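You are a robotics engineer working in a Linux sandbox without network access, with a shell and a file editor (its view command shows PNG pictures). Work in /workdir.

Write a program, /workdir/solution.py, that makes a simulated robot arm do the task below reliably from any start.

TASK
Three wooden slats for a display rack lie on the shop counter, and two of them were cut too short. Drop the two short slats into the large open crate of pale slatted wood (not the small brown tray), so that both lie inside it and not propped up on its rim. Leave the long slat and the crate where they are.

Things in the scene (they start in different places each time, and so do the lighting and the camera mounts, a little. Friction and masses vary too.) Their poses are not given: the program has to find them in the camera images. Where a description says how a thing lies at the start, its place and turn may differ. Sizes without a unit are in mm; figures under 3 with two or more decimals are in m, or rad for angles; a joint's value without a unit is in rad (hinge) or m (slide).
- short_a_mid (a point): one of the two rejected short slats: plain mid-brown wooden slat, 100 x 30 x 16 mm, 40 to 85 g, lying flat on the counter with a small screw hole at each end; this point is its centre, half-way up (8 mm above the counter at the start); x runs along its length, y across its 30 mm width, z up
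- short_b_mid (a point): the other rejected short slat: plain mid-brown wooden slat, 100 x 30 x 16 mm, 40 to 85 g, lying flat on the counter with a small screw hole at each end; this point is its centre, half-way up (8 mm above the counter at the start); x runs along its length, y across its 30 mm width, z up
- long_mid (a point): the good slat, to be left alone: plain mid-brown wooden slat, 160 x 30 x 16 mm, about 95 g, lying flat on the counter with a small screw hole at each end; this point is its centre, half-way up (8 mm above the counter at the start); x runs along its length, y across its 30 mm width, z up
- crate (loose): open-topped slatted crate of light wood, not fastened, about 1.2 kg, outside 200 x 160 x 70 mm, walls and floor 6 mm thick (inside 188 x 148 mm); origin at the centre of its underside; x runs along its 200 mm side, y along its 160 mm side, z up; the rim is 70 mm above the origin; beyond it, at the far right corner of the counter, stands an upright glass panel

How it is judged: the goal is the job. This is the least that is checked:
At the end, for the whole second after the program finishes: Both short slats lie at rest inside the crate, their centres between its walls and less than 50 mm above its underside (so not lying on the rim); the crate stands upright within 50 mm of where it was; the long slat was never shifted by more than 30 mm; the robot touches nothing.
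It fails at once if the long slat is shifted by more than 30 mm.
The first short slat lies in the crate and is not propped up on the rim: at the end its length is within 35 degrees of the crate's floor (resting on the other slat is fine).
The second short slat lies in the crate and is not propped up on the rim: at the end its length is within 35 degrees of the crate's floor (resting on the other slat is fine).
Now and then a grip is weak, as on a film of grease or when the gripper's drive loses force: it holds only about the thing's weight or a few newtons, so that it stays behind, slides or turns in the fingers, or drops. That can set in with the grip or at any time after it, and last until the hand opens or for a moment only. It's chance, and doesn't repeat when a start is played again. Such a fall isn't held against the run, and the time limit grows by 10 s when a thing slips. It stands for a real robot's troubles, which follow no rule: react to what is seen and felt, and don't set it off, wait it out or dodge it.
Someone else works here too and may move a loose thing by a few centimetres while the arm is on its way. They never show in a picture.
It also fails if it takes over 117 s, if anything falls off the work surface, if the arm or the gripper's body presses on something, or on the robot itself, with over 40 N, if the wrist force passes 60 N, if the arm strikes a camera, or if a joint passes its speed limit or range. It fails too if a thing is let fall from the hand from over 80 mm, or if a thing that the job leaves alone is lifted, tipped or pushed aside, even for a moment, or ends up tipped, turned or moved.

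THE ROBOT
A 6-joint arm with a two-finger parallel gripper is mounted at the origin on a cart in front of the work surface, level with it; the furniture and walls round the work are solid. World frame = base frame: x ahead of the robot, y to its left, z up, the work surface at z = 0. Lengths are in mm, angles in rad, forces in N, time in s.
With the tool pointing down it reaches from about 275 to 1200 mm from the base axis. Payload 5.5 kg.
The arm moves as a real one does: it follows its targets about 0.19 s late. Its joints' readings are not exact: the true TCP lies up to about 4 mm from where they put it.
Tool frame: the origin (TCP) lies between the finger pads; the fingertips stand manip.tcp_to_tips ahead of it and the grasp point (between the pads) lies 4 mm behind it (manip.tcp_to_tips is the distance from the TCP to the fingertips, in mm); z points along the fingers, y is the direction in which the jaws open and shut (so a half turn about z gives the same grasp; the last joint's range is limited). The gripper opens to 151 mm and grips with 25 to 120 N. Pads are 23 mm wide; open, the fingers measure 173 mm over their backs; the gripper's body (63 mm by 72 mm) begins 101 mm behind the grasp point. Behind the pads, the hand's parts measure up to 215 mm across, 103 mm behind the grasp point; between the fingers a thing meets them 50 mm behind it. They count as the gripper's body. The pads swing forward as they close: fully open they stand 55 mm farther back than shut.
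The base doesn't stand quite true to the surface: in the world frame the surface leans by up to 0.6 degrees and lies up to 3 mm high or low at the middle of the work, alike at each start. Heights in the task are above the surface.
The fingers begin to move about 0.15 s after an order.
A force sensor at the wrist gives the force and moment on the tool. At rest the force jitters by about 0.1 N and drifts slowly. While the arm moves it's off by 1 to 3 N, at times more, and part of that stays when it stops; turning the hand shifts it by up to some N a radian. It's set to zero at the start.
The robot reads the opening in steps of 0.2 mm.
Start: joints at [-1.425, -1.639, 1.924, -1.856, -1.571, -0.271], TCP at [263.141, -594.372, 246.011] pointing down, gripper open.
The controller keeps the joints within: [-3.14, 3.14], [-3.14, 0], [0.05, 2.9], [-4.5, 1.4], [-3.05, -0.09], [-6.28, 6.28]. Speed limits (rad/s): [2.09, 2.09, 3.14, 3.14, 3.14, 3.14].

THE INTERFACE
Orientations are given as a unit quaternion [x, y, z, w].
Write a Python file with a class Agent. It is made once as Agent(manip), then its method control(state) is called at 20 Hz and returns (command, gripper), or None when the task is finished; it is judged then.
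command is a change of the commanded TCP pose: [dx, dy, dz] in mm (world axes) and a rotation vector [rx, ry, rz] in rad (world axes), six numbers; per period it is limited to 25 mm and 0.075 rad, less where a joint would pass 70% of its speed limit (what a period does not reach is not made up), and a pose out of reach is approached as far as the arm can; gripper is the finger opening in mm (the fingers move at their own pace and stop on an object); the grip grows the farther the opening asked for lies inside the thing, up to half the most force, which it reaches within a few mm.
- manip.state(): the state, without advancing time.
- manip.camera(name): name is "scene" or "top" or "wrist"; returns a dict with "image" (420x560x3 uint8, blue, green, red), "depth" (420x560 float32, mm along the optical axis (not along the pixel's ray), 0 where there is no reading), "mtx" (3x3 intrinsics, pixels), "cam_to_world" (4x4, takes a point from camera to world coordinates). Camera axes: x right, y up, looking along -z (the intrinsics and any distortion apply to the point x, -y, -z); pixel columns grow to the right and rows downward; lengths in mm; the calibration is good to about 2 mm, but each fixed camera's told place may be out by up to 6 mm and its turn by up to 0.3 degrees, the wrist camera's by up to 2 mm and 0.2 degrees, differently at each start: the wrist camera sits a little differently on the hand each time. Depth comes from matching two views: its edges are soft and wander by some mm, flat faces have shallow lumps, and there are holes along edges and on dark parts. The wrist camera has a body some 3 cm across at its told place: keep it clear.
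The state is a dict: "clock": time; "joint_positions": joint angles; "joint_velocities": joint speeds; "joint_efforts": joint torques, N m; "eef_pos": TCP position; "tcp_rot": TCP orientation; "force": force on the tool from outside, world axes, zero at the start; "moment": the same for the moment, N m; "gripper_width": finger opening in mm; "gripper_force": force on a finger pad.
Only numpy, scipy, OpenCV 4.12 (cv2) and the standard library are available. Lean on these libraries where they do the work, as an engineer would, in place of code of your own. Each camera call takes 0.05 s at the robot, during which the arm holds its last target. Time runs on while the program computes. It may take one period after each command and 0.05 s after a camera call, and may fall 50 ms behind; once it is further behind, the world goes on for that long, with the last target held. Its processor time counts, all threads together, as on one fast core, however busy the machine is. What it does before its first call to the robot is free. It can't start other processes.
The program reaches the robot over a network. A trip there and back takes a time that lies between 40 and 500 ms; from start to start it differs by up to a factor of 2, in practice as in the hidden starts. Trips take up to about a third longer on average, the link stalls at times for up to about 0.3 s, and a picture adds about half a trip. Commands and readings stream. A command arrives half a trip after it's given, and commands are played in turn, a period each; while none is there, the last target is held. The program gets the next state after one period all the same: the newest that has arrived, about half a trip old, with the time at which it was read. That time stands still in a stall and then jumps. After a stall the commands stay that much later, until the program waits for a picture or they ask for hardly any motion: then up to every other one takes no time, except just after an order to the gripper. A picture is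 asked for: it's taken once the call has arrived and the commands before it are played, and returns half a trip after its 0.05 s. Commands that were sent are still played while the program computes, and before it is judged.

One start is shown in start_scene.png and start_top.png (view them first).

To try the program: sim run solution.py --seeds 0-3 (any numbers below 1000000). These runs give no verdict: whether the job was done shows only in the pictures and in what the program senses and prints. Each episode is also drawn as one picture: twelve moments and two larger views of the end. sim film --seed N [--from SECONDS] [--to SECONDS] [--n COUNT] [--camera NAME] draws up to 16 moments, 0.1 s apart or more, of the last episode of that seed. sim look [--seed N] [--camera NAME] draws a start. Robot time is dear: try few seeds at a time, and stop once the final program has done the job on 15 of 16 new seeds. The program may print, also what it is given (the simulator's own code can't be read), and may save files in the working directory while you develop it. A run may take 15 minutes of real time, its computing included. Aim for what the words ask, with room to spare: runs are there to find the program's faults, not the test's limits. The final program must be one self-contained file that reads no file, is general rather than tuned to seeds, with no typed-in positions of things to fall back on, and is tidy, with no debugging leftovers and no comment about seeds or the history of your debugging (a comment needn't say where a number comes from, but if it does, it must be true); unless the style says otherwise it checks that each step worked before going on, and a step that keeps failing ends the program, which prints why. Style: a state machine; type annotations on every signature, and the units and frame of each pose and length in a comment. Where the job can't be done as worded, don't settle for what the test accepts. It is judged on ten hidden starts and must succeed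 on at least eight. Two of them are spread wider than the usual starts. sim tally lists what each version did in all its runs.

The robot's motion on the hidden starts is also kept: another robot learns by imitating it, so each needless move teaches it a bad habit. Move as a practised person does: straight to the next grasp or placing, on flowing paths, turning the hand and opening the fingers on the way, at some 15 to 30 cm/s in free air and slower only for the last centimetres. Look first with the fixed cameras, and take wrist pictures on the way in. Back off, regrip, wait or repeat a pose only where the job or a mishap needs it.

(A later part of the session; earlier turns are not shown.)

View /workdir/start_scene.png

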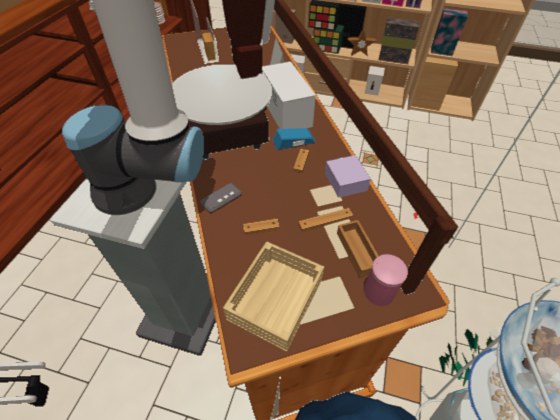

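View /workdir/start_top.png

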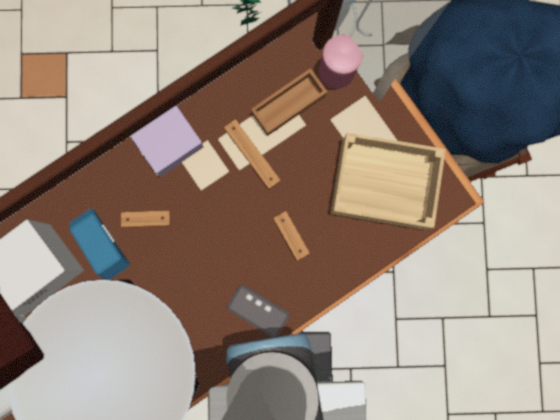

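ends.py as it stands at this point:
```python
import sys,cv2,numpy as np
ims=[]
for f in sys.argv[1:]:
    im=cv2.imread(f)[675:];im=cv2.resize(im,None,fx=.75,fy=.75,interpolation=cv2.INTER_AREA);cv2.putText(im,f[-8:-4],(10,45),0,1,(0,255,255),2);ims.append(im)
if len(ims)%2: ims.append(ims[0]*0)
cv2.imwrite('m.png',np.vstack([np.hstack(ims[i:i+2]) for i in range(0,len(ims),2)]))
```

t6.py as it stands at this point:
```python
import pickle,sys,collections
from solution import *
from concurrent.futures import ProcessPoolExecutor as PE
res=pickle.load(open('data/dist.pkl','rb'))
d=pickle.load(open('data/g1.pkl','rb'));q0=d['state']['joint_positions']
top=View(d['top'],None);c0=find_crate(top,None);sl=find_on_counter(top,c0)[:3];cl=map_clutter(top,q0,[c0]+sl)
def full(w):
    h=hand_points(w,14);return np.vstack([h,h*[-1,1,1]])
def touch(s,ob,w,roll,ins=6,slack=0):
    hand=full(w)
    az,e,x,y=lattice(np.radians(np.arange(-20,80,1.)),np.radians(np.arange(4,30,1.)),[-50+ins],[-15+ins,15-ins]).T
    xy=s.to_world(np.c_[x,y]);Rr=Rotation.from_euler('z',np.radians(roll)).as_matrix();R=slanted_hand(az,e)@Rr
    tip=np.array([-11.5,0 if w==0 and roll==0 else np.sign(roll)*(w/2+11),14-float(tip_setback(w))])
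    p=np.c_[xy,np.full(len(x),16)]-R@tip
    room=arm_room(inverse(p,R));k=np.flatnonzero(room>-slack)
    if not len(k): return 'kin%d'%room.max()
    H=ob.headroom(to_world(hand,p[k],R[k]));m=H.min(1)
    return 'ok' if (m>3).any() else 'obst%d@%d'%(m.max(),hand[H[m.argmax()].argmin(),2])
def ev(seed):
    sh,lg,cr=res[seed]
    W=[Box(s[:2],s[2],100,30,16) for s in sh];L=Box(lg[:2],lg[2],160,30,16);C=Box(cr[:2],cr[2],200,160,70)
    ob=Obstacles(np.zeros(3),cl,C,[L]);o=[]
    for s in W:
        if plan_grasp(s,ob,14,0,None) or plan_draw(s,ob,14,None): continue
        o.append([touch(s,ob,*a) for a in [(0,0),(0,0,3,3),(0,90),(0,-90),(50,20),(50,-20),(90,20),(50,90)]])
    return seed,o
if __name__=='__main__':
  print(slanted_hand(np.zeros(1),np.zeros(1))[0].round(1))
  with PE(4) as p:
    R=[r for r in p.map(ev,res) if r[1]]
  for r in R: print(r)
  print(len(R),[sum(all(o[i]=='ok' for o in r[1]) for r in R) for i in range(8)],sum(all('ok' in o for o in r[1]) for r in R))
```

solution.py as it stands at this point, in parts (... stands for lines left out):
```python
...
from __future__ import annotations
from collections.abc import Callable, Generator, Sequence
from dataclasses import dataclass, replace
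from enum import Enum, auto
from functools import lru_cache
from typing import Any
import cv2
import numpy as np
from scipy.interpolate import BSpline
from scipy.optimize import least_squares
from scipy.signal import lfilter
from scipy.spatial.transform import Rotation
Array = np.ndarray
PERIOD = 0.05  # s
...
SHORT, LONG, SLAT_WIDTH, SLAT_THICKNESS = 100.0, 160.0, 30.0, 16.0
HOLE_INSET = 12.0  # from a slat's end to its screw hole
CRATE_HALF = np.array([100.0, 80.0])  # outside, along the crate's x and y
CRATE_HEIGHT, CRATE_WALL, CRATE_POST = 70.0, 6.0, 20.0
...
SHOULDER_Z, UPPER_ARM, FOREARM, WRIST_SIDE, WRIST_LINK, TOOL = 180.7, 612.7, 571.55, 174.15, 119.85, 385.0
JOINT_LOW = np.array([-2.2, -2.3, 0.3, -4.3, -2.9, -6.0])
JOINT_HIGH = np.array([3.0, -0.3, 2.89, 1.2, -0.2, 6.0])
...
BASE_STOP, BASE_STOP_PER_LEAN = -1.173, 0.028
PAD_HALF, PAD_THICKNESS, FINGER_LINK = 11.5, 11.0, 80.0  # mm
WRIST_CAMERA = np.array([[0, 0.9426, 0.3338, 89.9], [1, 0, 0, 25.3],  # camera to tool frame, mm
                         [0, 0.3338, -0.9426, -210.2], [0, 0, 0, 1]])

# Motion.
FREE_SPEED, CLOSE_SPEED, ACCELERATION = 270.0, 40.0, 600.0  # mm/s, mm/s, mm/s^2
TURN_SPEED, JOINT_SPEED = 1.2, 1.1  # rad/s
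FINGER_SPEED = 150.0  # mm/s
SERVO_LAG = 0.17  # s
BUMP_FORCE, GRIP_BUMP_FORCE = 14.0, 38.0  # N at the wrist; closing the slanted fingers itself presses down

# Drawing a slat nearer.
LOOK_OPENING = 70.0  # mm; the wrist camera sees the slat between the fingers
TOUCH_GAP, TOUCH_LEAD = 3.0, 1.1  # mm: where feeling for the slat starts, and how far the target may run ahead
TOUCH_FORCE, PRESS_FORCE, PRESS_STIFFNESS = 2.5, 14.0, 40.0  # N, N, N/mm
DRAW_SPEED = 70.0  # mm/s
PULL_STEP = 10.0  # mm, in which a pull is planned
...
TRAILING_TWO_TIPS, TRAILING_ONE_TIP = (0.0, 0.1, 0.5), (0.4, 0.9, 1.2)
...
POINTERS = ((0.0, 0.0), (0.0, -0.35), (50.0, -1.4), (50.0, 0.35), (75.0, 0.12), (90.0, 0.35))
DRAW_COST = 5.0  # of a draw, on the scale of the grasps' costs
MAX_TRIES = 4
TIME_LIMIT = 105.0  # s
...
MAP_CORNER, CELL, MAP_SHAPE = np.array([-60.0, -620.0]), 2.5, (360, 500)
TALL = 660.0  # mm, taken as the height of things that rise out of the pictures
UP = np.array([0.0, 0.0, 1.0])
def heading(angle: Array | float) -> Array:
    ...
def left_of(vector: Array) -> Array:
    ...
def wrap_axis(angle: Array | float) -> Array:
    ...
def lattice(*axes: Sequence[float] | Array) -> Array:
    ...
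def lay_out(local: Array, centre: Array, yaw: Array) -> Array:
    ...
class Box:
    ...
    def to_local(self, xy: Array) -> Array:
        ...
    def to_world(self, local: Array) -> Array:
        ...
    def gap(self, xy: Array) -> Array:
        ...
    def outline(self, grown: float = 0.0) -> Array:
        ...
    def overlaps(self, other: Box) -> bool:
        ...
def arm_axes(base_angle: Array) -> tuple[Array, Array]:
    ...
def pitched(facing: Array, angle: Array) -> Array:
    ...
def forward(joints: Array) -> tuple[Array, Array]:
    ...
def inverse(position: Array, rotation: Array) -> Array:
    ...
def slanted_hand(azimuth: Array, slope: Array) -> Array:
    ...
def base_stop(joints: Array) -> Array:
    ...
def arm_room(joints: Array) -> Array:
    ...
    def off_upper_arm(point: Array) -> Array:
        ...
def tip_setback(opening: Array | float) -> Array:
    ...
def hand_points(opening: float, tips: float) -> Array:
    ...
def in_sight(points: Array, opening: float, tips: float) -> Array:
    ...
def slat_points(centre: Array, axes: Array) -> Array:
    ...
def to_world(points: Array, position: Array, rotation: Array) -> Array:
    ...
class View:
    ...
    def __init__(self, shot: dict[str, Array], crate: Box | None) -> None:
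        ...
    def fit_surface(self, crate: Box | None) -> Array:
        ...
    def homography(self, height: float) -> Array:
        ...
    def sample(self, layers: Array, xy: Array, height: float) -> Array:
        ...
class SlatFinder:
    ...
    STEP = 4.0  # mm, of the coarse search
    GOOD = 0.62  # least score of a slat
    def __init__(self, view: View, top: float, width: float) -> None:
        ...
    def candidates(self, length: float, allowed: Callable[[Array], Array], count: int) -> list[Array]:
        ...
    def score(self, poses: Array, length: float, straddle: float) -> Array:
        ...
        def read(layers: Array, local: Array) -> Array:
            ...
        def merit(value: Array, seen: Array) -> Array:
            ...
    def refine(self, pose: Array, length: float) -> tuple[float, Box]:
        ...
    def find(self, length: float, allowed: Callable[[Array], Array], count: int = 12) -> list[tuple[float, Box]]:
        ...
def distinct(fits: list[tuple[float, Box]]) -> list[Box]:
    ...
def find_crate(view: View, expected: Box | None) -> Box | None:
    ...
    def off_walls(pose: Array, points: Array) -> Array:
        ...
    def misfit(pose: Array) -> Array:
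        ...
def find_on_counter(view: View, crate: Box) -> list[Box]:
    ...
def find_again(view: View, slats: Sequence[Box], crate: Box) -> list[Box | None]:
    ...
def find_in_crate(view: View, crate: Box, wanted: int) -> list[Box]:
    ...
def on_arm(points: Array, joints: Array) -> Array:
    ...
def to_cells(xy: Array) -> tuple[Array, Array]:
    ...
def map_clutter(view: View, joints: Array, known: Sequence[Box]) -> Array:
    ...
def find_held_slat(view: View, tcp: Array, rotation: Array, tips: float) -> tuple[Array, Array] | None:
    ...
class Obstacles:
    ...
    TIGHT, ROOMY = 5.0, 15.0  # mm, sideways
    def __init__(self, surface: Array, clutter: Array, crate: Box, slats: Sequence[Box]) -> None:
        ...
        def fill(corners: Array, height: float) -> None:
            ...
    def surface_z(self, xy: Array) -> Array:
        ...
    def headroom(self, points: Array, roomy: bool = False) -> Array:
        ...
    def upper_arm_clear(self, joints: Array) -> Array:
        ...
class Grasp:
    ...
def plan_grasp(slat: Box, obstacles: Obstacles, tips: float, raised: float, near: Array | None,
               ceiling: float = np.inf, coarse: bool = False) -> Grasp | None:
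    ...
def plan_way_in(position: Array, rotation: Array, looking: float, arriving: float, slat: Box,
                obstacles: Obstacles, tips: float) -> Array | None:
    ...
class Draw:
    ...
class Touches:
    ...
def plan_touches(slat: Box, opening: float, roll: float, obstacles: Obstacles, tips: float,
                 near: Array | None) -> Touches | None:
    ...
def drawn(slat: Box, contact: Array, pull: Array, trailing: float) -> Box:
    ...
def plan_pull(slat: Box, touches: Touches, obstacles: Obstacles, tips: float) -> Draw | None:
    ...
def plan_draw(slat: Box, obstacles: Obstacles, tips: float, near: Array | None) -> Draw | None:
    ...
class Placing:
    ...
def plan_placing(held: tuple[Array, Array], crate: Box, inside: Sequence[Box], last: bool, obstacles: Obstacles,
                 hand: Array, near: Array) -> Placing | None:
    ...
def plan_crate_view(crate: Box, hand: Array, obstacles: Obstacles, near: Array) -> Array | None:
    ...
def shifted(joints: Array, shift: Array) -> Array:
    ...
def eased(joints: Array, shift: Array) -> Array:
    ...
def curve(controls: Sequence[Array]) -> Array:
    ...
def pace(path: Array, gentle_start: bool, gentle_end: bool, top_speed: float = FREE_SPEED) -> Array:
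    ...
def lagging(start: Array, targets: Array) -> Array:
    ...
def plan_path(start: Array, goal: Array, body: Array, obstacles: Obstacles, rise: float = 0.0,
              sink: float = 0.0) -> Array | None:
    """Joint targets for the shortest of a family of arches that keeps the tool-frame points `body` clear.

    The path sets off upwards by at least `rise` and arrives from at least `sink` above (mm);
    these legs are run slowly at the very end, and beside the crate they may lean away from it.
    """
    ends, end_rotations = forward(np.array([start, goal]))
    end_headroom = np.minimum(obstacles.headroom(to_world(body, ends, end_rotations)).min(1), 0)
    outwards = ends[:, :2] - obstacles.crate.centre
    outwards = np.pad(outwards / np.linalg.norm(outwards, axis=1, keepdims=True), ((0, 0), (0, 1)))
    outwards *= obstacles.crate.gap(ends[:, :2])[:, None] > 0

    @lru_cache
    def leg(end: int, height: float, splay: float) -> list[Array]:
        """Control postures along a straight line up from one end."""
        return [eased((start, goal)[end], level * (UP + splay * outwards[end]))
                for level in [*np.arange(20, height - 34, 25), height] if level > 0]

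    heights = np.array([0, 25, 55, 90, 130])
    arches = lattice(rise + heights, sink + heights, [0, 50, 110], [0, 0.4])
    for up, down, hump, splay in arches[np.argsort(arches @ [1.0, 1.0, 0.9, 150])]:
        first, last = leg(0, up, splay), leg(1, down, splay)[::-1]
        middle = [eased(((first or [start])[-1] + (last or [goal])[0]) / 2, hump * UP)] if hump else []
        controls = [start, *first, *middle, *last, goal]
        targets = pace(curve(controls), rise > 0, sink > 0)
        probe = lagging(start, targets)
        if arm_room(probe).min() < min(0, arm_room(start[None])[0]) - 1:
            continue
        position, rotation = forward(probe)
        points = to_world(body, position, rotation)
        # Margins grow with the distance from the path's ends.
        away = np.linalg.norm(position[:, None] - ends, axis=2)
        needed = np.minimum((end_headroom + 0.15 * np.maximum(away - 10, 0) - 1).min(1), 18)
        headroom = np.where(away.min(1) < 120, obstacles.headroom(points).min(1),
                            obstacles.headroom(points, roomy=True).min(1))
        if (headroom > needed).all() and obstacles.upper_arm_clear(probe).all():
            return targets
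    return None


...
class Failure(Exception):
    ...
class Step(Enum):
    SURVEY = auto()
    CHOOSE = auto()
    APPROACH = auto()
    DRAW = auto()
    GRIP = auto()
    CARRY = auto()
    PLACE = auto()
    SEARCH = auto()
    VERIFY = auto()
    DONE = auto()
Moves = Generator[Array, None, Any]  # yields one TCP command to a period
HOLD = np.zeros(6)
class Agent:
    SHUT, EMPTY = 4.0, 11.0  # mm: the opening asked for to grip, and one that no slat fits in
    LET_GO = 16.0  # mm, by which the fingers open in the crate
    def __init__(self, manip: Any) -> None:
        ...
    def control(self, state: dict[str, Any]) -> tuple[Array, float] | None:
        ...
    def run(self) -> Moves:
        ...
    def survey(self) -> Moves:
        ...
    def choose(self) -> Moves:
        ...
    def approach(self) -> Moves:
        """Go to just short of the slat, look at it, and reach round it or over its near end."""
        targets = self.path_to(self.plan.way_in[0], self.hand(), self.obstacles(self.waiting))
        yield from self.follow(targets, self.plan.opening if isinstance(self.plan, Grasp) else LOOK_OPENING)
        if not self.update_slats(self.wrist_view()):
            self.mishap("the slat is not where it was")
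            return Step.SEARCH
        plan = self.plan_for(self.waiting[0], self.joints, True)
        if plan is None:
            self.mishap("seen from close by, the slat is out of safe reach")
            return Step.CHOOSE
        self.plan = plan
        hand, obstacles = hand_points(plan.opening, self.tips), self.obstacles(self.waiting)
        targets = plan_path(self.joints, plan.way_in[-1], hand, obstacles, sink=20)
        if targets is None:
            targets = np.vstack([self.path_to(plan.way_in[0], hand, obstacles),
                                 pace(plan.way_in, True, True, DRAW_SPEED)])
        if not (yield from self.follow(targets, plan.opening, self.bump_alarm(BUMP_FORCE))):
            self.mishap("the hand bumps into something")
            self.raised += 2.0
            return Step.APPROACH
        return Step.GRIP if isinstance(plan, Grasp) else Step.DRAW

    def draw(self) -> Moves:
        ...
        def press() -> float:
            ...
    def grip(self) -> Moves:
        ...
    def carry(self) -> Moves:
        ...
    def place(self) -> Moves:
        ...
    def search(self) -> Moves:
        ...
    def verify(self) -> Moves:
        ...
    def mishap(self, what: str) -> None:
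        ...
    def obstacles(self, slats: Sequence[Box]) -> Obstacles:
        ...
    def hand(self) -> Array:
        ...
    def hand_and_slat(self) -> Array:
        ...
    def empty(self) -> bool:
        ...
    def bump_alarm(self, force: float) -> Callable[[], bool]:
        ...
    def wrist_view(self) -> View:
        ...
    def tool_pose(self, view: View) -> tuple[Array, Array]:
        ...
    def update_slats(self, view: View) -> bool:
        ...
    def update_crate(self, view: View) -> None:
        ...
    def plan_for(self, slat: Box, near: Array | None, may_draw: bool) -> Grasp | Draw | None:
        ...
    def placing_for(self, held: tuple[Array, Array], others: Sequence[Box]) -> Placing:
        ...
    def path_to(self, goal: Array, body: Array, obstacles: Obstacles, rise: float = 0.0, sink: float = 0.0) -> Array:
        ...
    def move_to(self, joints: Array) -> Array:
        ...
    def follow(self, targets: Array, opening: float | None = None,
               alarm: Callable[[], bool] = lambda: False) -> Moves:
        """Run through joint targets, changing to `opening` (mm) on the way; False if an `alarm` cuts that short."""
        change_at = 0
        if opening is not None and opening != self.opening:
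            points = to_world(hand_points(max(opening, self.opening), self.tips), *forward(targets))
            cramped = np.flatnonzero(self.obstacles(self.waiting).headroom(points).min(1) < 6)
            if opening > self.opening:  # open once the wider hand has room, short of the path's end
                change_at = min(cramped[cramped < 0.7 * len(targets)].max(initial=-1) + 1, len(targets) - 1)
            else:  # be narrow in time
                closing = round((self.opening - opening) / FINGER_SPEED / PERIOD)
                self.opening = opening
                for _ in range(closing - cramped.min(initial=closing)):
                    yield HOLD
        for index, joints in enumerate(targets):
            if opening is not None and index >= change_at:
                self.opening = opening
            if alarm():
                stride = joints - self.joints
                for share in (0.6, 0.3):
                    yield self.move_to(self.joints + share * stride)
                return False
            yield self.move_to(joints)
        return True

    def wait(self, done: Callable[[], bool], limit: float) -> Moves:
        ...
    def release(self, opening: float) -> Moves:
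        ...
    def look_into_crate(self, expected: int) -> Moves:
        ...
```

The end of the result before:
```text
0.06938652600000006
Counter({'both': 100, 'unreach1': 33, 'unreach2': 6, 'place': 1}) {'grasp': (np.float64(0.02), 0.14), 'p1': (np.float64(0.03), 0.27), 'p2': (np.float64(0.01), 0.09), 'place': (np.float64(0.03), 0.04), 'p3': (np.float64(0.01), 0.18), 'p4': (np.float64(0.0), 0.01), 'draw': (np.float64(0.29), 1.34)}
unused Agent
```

```bash
cd /workdir && sim run solution.py --seeds 1021-1026 | grep -v drawn; sim tally | tail -1; python3 ends.py $(ls -t pics/film_*_10??.png | head -6 | sort)
```

View /workdir/m.png

```text
seed 1021: stopped at 7.35 s: the arm or the gripper's body pressed on something with over 40 N (gripper body/arm wrist3 on crate_c2) (7.35 s, 0.53 s of it while the program computed)
  peaks (forces smoothed over 0.04 s; joint_speed as a share of its limit): {'wrist_N': 54.3, 'joint_speed': 0.32}
  printed:
    6.8 s: the hand bumps into something.
seed 1022: ran (14.27 s, 0.69 s of it while the program computed)
  peaks (forces smoothed over 0.04 s; joint_speed as a share of its limit): {'wrist_N': 15.9, 'joint_speed': 0.35}; upsets: ['short_a was moved 26 mm at 4.3 s']
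  printed:
    Stopped in VERIFY: 1 of 2 slats in the crate; no safe grasp at (535, 279) mm, because the scale keeps the base from turning that way.
seed 1023: ran (21.9 s, 0.98 s of it while the program computed)
  peaks (forces smoothed over 0.04 s; joint_speed as a share of its limit): {'wrist_N': 21.21, 'joint_speed': 0.33}; upsets: ['short_a was moved 34 mm at 4.1 s']
  printed:
    Done: both short slats lie in the crate.
seed 1024: ran (22.51 s, 1.14 s of it while the program computed)
  peaks (forces smoothed over 0.04 s; joint_speed as a share of its limit): {'wrist_N': 14.62, 'joint_speed': 0.34}
  printed:
    Done: both short slats lie in the crate.
seed 1025: ran (21.75 s, 1.2 s of it while the program computed)
  peaks (forces smoothed over 0.04 s; joint_speed as a share of its limit): {'wrist_N': 26.28, 'joint_speed': 0.38}; upsets: ['short_a was moved 22 mm at 5.3 s']
  printed:
    Stopped in VERIFY: 1 of 2 slats in the crate; no safe grasp at (453, 286) mm, because the scale keeps the base from turning that way.
seed 1026: ran (25.15 s, 1.03 s of it while the program computed)
  peaks (forces smoothed over 0.04 s; joint_speed as a share of its limit): {'wrist_N': 18.6, 'joint_speed': 0.32}; upsets: ['short_a was moved 24 mm at 4.6 s']
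  printed:
    Done: both short slats lie in the crate.
6 run
version 19, solution.py as it stands: 6 runs, on seeds 1021-1026; peak wrist force 54 N, highest fall 20 mm, largest shift of a thing to be left alone 131 mm
```

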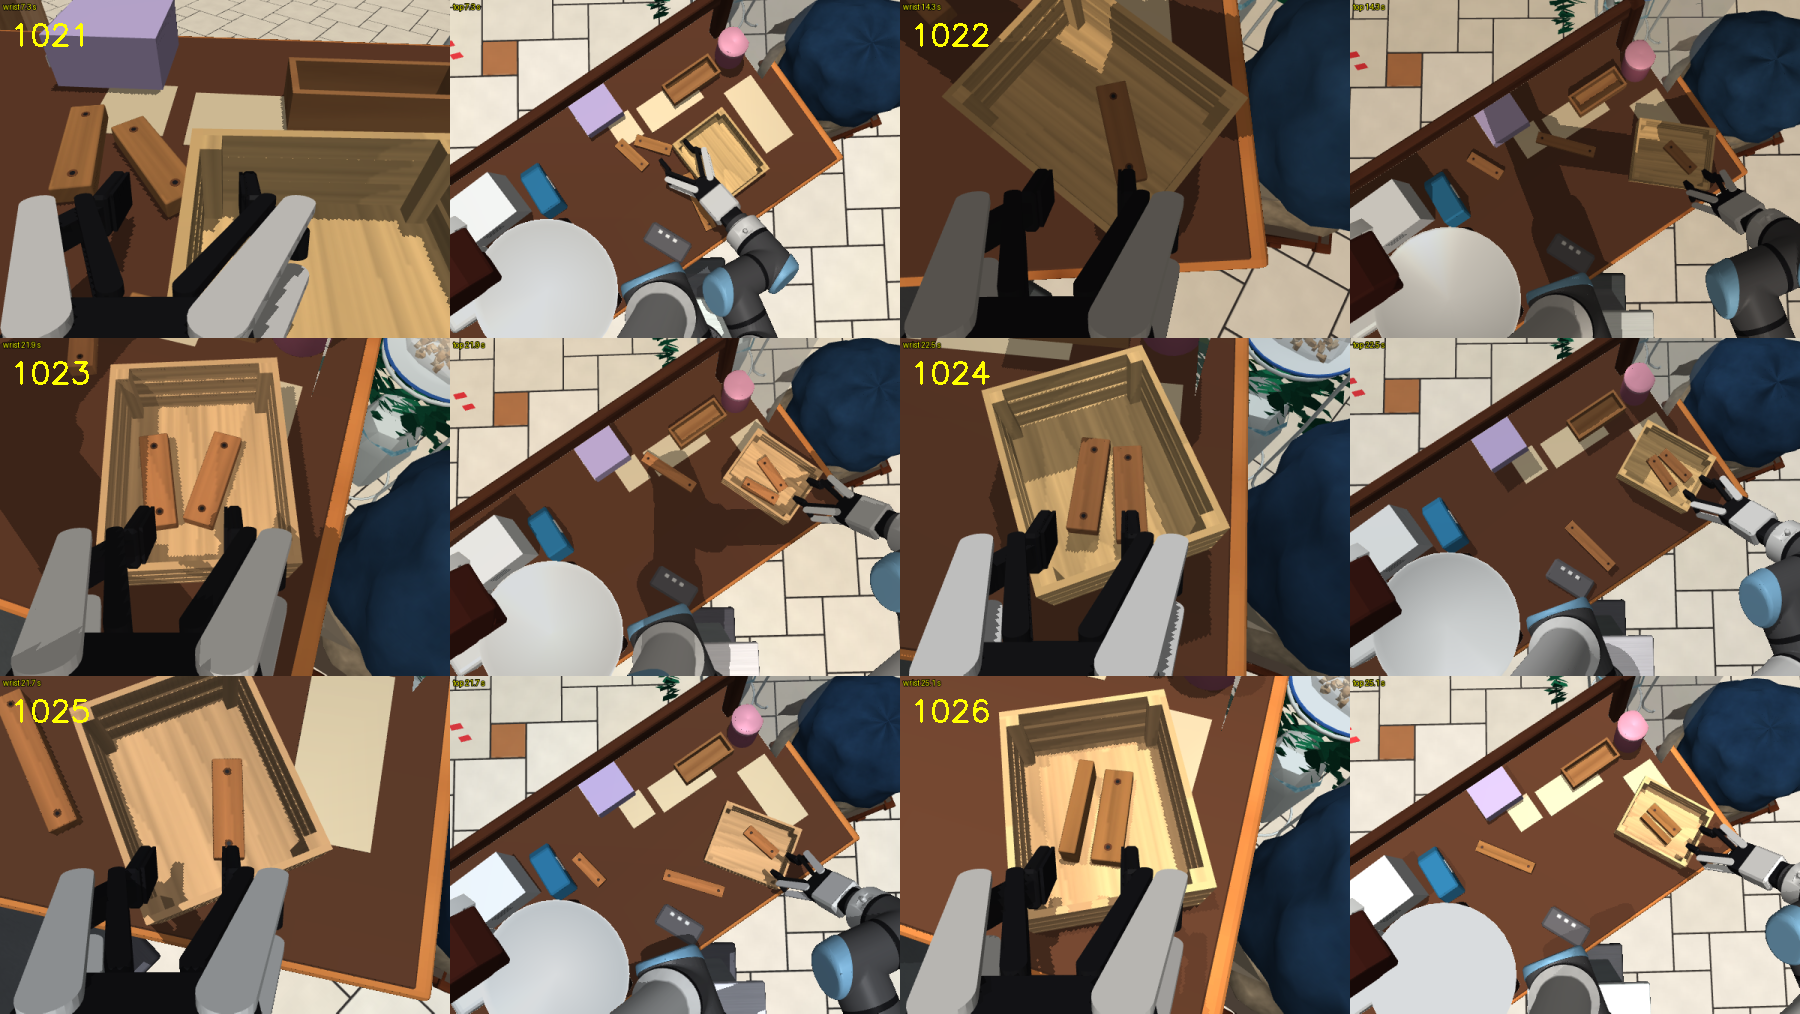

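```bash
cd /workdir && sim film --seed 1021 --from 3.5 --to 7.3 --n 12 --camera top;sim film --seed 1021 --from 3.5 --to 7.3 --n 12 --camera wrist; cat grab.py
```

```text
picture: /workdir/pics/part_9_1021.png
picture: /workdir/pics/part_10_1021.png
import numpy as np, pickle, time, os
class Agent:
    def __init__(s, m):
        s.m=m
    def control(s, st):
        d={'state':st}
        for n in ['top','scene']: d[n]=s.m.camera(n)
        pickle.dump(d,open('data/g%d.pkl'%len(os.listdir('data')),'wb'))
        return None
```

View /workdir/pics/part_9_1021.png

View /workdir/pics/part_10_1021.png

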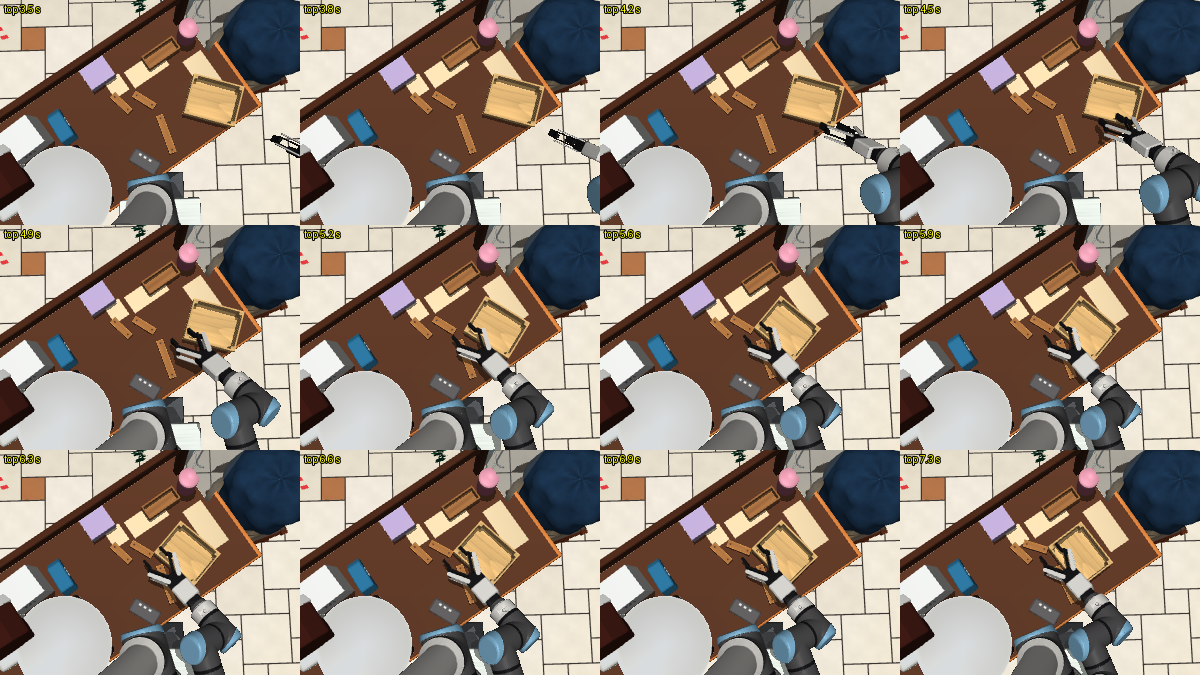

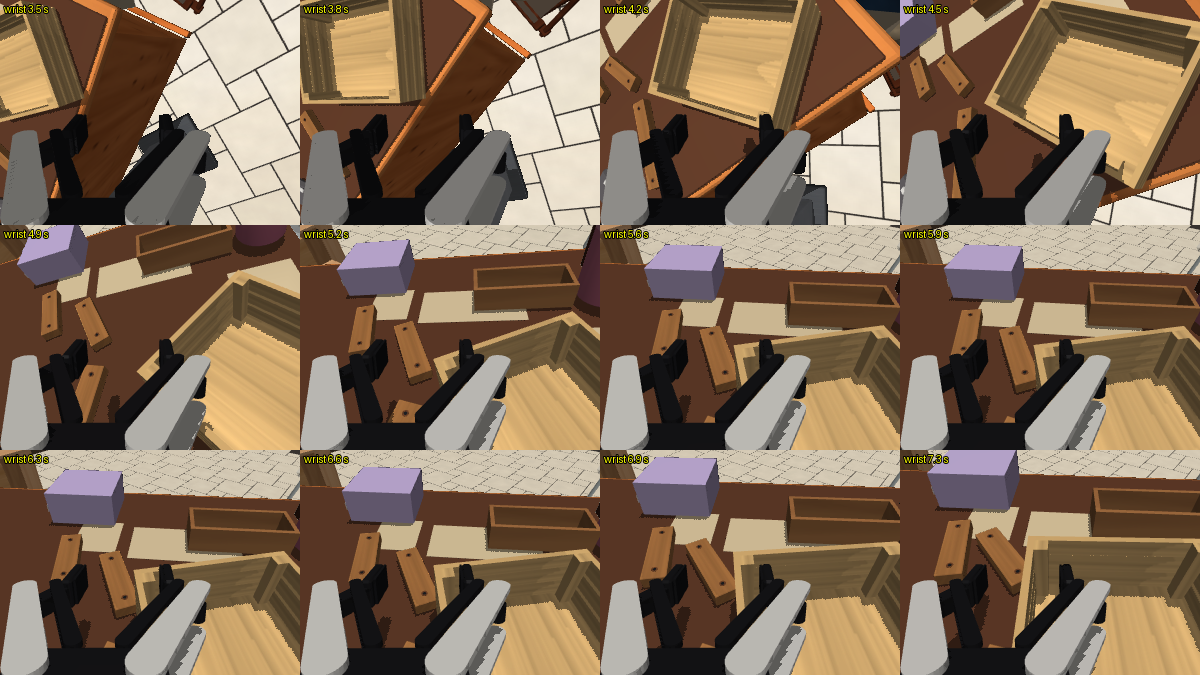

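```bash
cd /workdir && cp solution.py v19.py && python3 - <<'E'
s=open('solution.py').read()
def rep(a,b):
    global s
    assert s.count(a)==1,a
    s=s.replace(a,b)
rep('''    end_headroom = np.minimum(obstacles.headroom(to_world(body, ends, end_rotations)).min(1), 0)
''','''    # A point that is cramped at one of the ends may stay so close to that end.
    end_headroom = obstacles.headroom(to_world(body, ends, end_rotations))
    end_headroom = np.minimum(end_headroom, np.clip(end_headroom.min(1, keepdims=True), -4, 0))
''')
rep('''        needed = np.minimum((end_headroom + 0.15 * np.maximum(away - 10, 0) - 1).min(1), 18)
        headroom = np.where(away.min(1) < 120, obstacles.headroom(points).min(1),
                            obstacles.headroom(points, roomy=True).min(1))
''','''        needed = np.minimum((end_headroom + 0.15 * np.maximum(away - 10, 0)[..., None] - 1).min(1), 18)
        headroom = np.where(away.min(1, keepdims=True) < 120, obstacles.headroom(points),
                            obstacles.headroom(points, roomy=True))
''')
rep('''        targets = self.path_to(self.plan.way_in[0], self.hand(), self.obstacles(self.waiting))
        yield from self.follow(targets, self.plan.opening if isinstance(self.plan, Grasp) else LOOK_OPENING)
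''','''        opening = self.plan.opening if isinstance(self.plan, Grasp) else LOOK_OPENING
        narrow = hand_points(min(opening, self.opening), self.tips)  # its fingertips reach furthest
        yield from self.follow(self.path_to(self.plan.way_in[0], narrow, self.obstacles(self.waiting)), opening)
''')
rep('''        if not (yield from self.follow(targets, plan.opening, self.bump_alarm(BUMP_FORCE))):''','''        self.opening = max(self.opening, plan.opening)  # this path has room for the hand as it arrives
        if not (yield from self.follow(targets, plan.opening, self.bump_alarm(BUMP_FORCE))):''')
a=s.index('        """Run through joint targets, changing');b=s.index('        for index, joints in enumerate(targets):')
s=s[:a]+'''        """Run through joint targets, changing to `opening` (mm) on the way; False if an `alarm` cuts that short.

        The targets must keep the narrower of the two hands clear; the wider one is only used where it has room.
        """
        change_at = 0
        if opening is not None and opening != self.opening:
            wide = hand_points(max(opening, self.opening), self.tips)
            points = to_world(wide, *forward(lagging(self.joints, targets)[1::2]))
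            cramped = np.flatnonzero(self.obstacles(self.waiting).headroom(points).min(1) < 6)
            periods = round(abs(opening - self.opening) / FINGER_SPEED / PERIOD)
            if opening > self.opening:
                change_at = cramped.max(initial=-1) + 1
                targets = np.vstack([targets, *[targets[-1]] * (change_at + periods + 1 - len(targets))])
            else:
                periods += round(FINGER_DELAY / PERIOD)
                targets = np.vstack([*[self.joints] * (periods - cramped.min(initial=periods)), targets])
'''+s[b:]
rep("FINGER_SPEED = 150.0  # mm/s","FINGER_SPEED, FINGER_DELAY = 150.0, 0.15  # mm/s, s")
open('solution.py','w').write(s)
E
cat > t6.py <<'E'
# offline: run the real Agent's approach/carry/place logic with perfect perception and simulated fingers; report true penetration
import pickle,sys,collections,importlib,numpy as np,io,contextlib
S=importlib.import_module(sys.argv[1]);globals().update({k:v for k,v in vars(S).items() if not k.startswith('__')})
d=pickle.load(open('data/g1.pkl','rb'));q0=np.array(d['state']['joint_positions'])
top=View(d['top'],None);c0=find_crate(top,None);sl=find_on_counter(top,c0)[:3]
cl=np.maximum(map_clutter(top,q0,[c0]+sl),map_clutter(View(d['scene'],c0),q0,[c0]+sl))
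res=pickle.load(open('data/dist.pkl','rb'))
S.find_held_slat=lambda *a:None
class M: tcp_to_tips=14.
class A(Agent):
    def survey(s):
        yield HOLD
        return Step.CHOOSE
    def wrist_view(s): return None
    def tool_pose(s,v): return 0,0
    def update_slats(s,v): return True
    def update_crate(s,v): pass
    def draw(s):
        s.draws+=1
        if s.draws>8: raise Failure('draws')
        st=s.joints
        for j in pace(np.array([shifted(st,k*s.plan.pull-3*UP*min(1,k*20)) for k in np.linspace(0,1,30)]),False,False,70): yield s.move_to(j)
        s.waiting[0]=s.plan.landing
        return Step.CHOOSE
    def look_into_crate(s,n):
        o=s.obstacles(s.waiting);g=plan_crate_view(s.crate,s.hand(),o,s.joints)
        if g is None: raise Failure('view')
        yield from s.follow(s.path_to(g,s.hand(),o))
    def grip(s):
        s.holding=True;return (yield from Agent.grip(s))
    def release(s,o):
        yield from Agent.release(s,o);s.holding=False
def dist(b,P):
    g=np.maximum(np.abs(b.to_local(P[:,:2]))-[b.length/2,b.width/2],0);gap=b.gap(P[:,:2])
    side=np.where(gap>0,np.linalg.norm(g,axis=1),np.maximum(-gap-6,0) if b.height==70 else 0)
    return np.hypot(side,np.maximum(P[:,2]-b.height,0)).min()
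out=collections.Counter();T=[]
for seed,(sh,lg,cr) in res.items():
    a=A(M());a.holding=False;a.clutter=cl;a.waiting=[Box(s[:2],s[2],100,30,16) for s in sh];a.long_slat=Box(lg[:2],lg[2],160,30,16);a.crate=Box(cr[:2],cr[2],200,160,70)
    q=q0.copy();w=151.;ops=[151.]*3;t=0;worst=[(99,0),(99,0)];buf=io.StringIO()
    with contextlib.redirect_stdout(buf):
      while True:
        r=a.control(dict(clock=t,joint_positions=q,eef_pos=forward(q)[0][0],force=np.zeros(3),gripper_width=w,gripper_force=60*(a.holding and w<=30)))
        if r is None:break
        t+=.05;q=q+(a.joints-q)*(1-np.exp(-.05/.19));ops.append(r[1]);w+=np.clip(ops[-4]-w,-7.5,7.5)
        if a.holding:w=max(w,30)
        P=to_world(hand_points(round(w),14.),*forward(q))[0]
        worst=[min(o,(round(dist(b,P),1),round(t,1))) for o,b in zip(worst,(a.crate,a.long_slat))]
    msg=buf.getvalue().strip().split('\n')[-1];k=msg[:4] if 'Done' in msg or 'no safe grasp' in msg else msg;out[k]+=1
    if 'Done' in msg:T.append(t)
    if worst[0][0]<6 or worst[1][0]<3 or len(k)>4: print(seed,worst,msg[:70])
print(out,np.mean(T))
E
export OMP_NUM_THREADS=1 OPENBLAS_NUM_THREADS=1; echo OLD; python3 t6.py v19; echo NEW; python3 t6.py solution
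```

```text
OLD
32 [(np.float64(5.7), 2.2), (np.float64(67.0), 13.8)] Done: both short slats lie in the crate.
40 [(np.float64(0.0), 2.6), (np.float64(88.8), 10.0)] Done: both short slats lie in the crate.
79 [(np.float64(3.0), 2.7), (np.float64(40.0), 14.3)] Done: both short slats lie in the crate.
95 [(99, 0), (99, 0)] Stopped in CHOOSE: there is no safe way to lay the slat in the crate.
149 [(np.float64(0.0), 2.7), (np.float64(79.3), 4.2)] Done: both short slats lie in the crate.
Counter({'Done': 100, 'Stop': 39, 'Stopped in CHOOSE: there is no safe way to lay the slat in the crate.': 1}) 18.381500000000127
NEW
95 [(99, 0), (99, 0)] Stopped in CHOOSE: there is no safe way to lay the slat in the crate.
Counter({'Done': 100, 'Stop': 39, 'Stopped in CHOOSE: there is no safe way to lay the slat in the crate.': 1}) 18.422500000000127
```

```bash
cd /workdir && python3 -m pyflakes solution.py; awk 'length>120' solution.py; sim run solution.py --seeds 1021,1027-1031 | grep -v drawn; sim tally | tail -1; python3 ends.py $(ls -t pics/film_*_10??.png | head -6 | sort)
```

View /workdir/m.png

```text
seed 1021: ran (25.75 s, 1.22 s of it while the program computed)
  peaks (forces smoothed over 0.04 s; joint_speed as a share of its limit): {'wrist_N': 15.79, 'joint_speed': 0.49}
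  printed:
    Done: both short slats lie in the crate.
seed 1027: ran (21.67 s, 0.97 s of it while the program computed)
  peaks (forces smoothed over 0.04 s; joint_speed as a share of its limit): {'wrist_N': 19.57, 'joint_speed': 0.35}; upsets: ['short_a was moved 24 mm at 4.1 s']
  printed:
    Done: both short slats lie in the crate.
seed 1028: ran (25.05 s, 1.22 s of it while the program computed)
  peaks (forces smoothed over 0.04 s; joint_speed as a share of its limit): {'wrist_N': 21.82, 'joint_speed': 0.39}
  printed:
    Done: both short slats lie in the crate.
seed 1029: ran (38.96 s, 2.98 s of it while the program computed)
  peaks (forces smoothed over 0.04 s; joint_speed as a share of its limit): {'wrist_N': 26.04, 'joint_speed': 0.44}; upsets: ['short_a was moved 17 mm at 4.8 s']
  printed:
    Done: both short slats lie in the crate.
seed 1030: ran (30.73 s, 2.58 s of it while the program computed)
  peaks (forces smoothed over 0.04 s; joint_speed as a share of its limit): {'wrist_N': 26.74, 'joint_speed': 0.44}; upsets: ['short_a was moved 19 mm at 3.7 s']
  printed:
    Done: both short slats lie in the crate.
seed 1031: ran (37.57 s, 2.94 s of it while the program computed)
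  peaks (forces smoothed over 0.04 s; joint_speed as a share of its limit): {'wrist_N': 29.58, 'joint_speed': 0.4}
  printed:
    Done: both short slats lie in the crate.
6 run
version 20, solution.py as it stands: 6 runs, on seeds 1021,1027-1031; peak wrist force 30 N, highest fall 29 mm, largest shift of a thing to be left alone 0 mm
```

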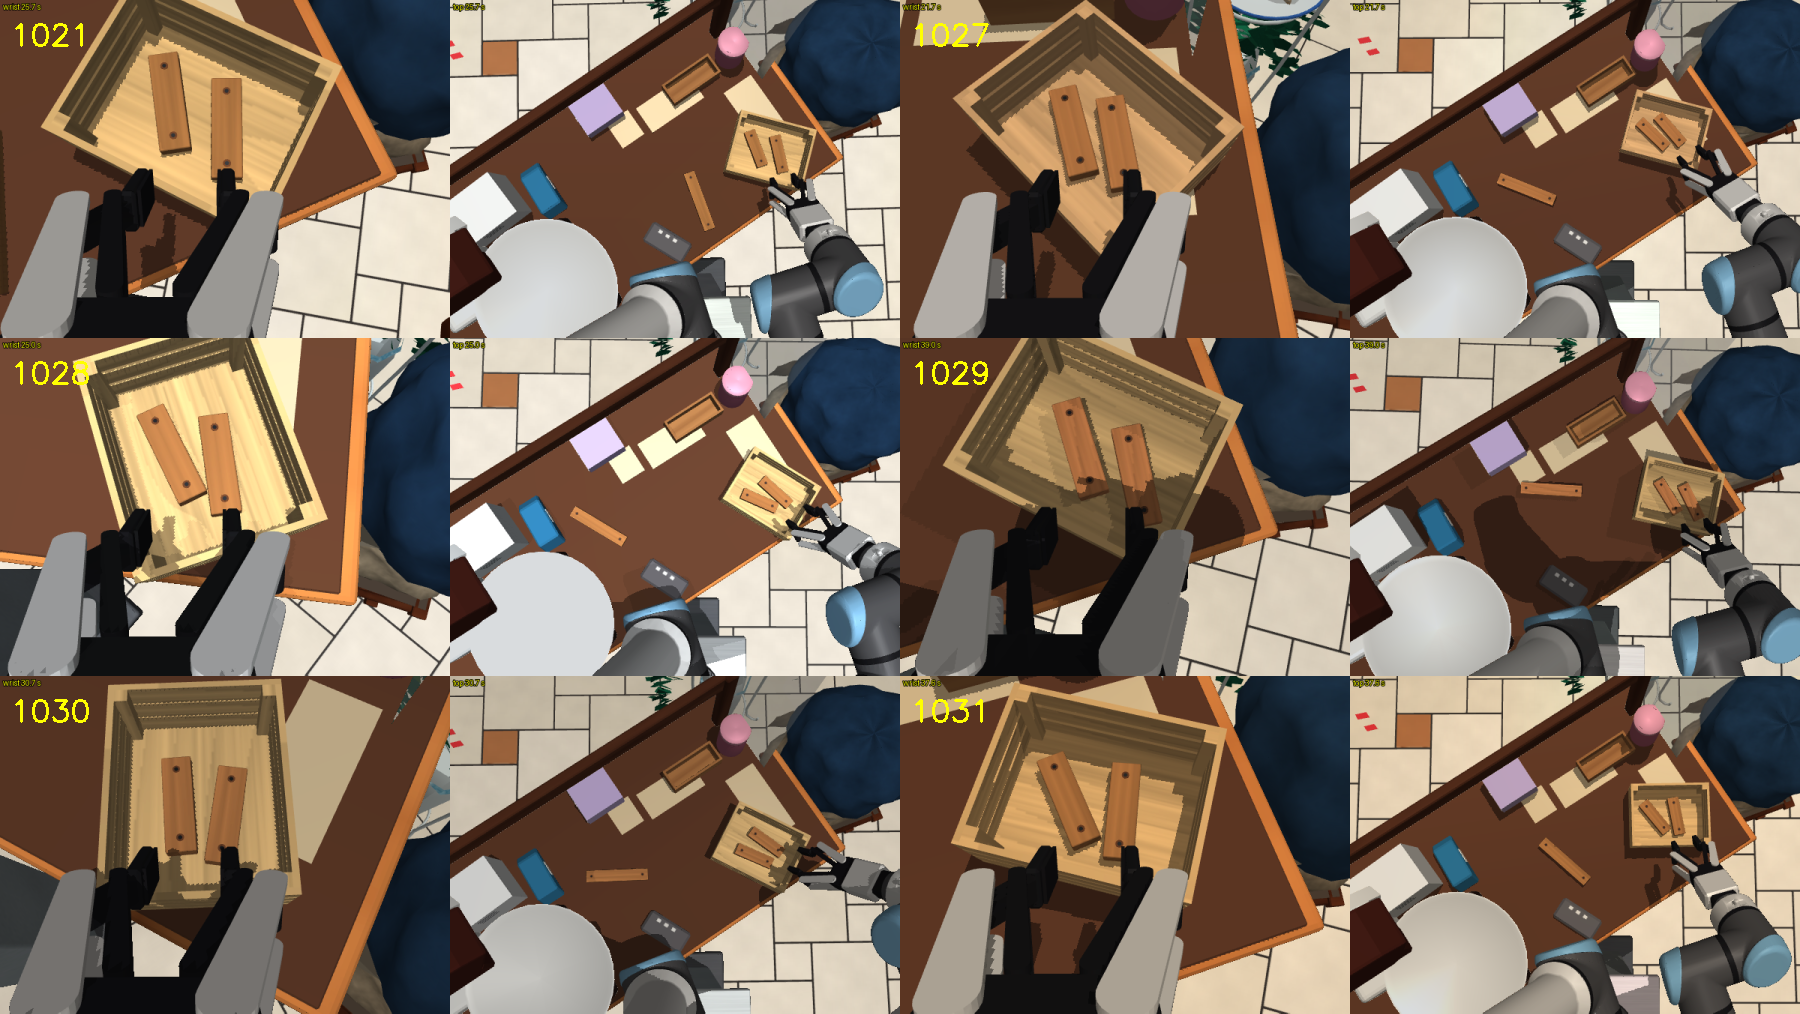

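```bash
cd /workdir && sim run solution.py --seeds 1032-1037 | grep -v drawn; sim tally | tail -1; python3 ends.py $(ls -t pics/film_*_10??.png | head -6 | sort)
```

View /workdir/m.png

```text
seed 1032: ran (20.88 s, 6.01 s of it while the program computed)
  peaks (forces smoothed over 0.04 s; joint_speed as a share of its limit): {'wrist_N': 12.43, 'joint_speed': 0.36}
  printed:
    15.0 s: seen from close by, the slat is out of safe reach.
    Stopped in VERIFY: 0 of 2 slats in the crate; no safe grasp at (476, 56) mm and (546, 278) mm, because the scale keeps the base from turning that way.
seed 1033: ran (59.24 s, 3.57 s of it while the program computed)
  peaks (forces smoothed over 0.04 s; joint_speed as a share of its limit): {'wrist_N': 21.63, 'joint_speed': 0.41}; upsets: ['short_a was moved 20 mm at 4.7 s']
  printed:
    44.5 s: the slat slips from the fingers.
    48.7 s: the slat slips from the fingers.
    Done: both short slats lie in the crate.
seed 1034: ran (16.24 s, 0.68 s of it while the program computed)
  peaks (forces smoothed over 0.04 s; joint_speed as a share of its limit): {'wrist_N': 21.77, 'joint_speed': 0.34}; upsets: ['short_a was moved 23 mm at 5.0 s']
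  printed:
    Stopped in VERIFY: 1 of 2 slats in the crate; no safe grasp at (588, 112) mm, because the scale keeps the base from turning that way.
seed 1035: ran (53.65 s, 4.46 s of it while the program computed)
  peaks (forces smoothed over 0.04 s; joint_speed as a share of its limit): {'wrist_N': 23.1, 'joint_speed': 0.37}
  printed:
    Done: both short slats lie in the crate.
seed 1036: ran (18.12 s, 1.8 s of it while the program computed)
  peaks (forces smoothed over 0.04 s; joint_speed as a share of its limit): {'wrist_N': 13.34, 'joint_speed': 0.47}
  printed:
    Stopped in VERIFY: 1 of 2 slats in the crate; no safe grasp at (578, -23) mm, because the scale keeps the base from turning that way.
seed 1037: ran (25.03 s, 3.32 s of it while the program computed)
  peaks (forces smoothed over 0.04 s; joint_speed as a share of its limit): {'wrist_N': 23.09, 'joint_speed': 0.34}; upsets: ['short_a was moved 15 mm at 15.0 s']
  printed:
    20.5 s: seen from close by, the slat is out of safe reach.
    Stopped in VERIFY: 1 of 2 slats in the crate; no safe grasp at (568, -22) mm, because the scale keeps the base from turning that way.
6 run
version 20, solution.py as it stands: 12 runs, on seeds 1021,1027-1037; peak wrist force 30 N, highest fall 29 mm, largest shift of a thing to be left alone 0 mm
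```

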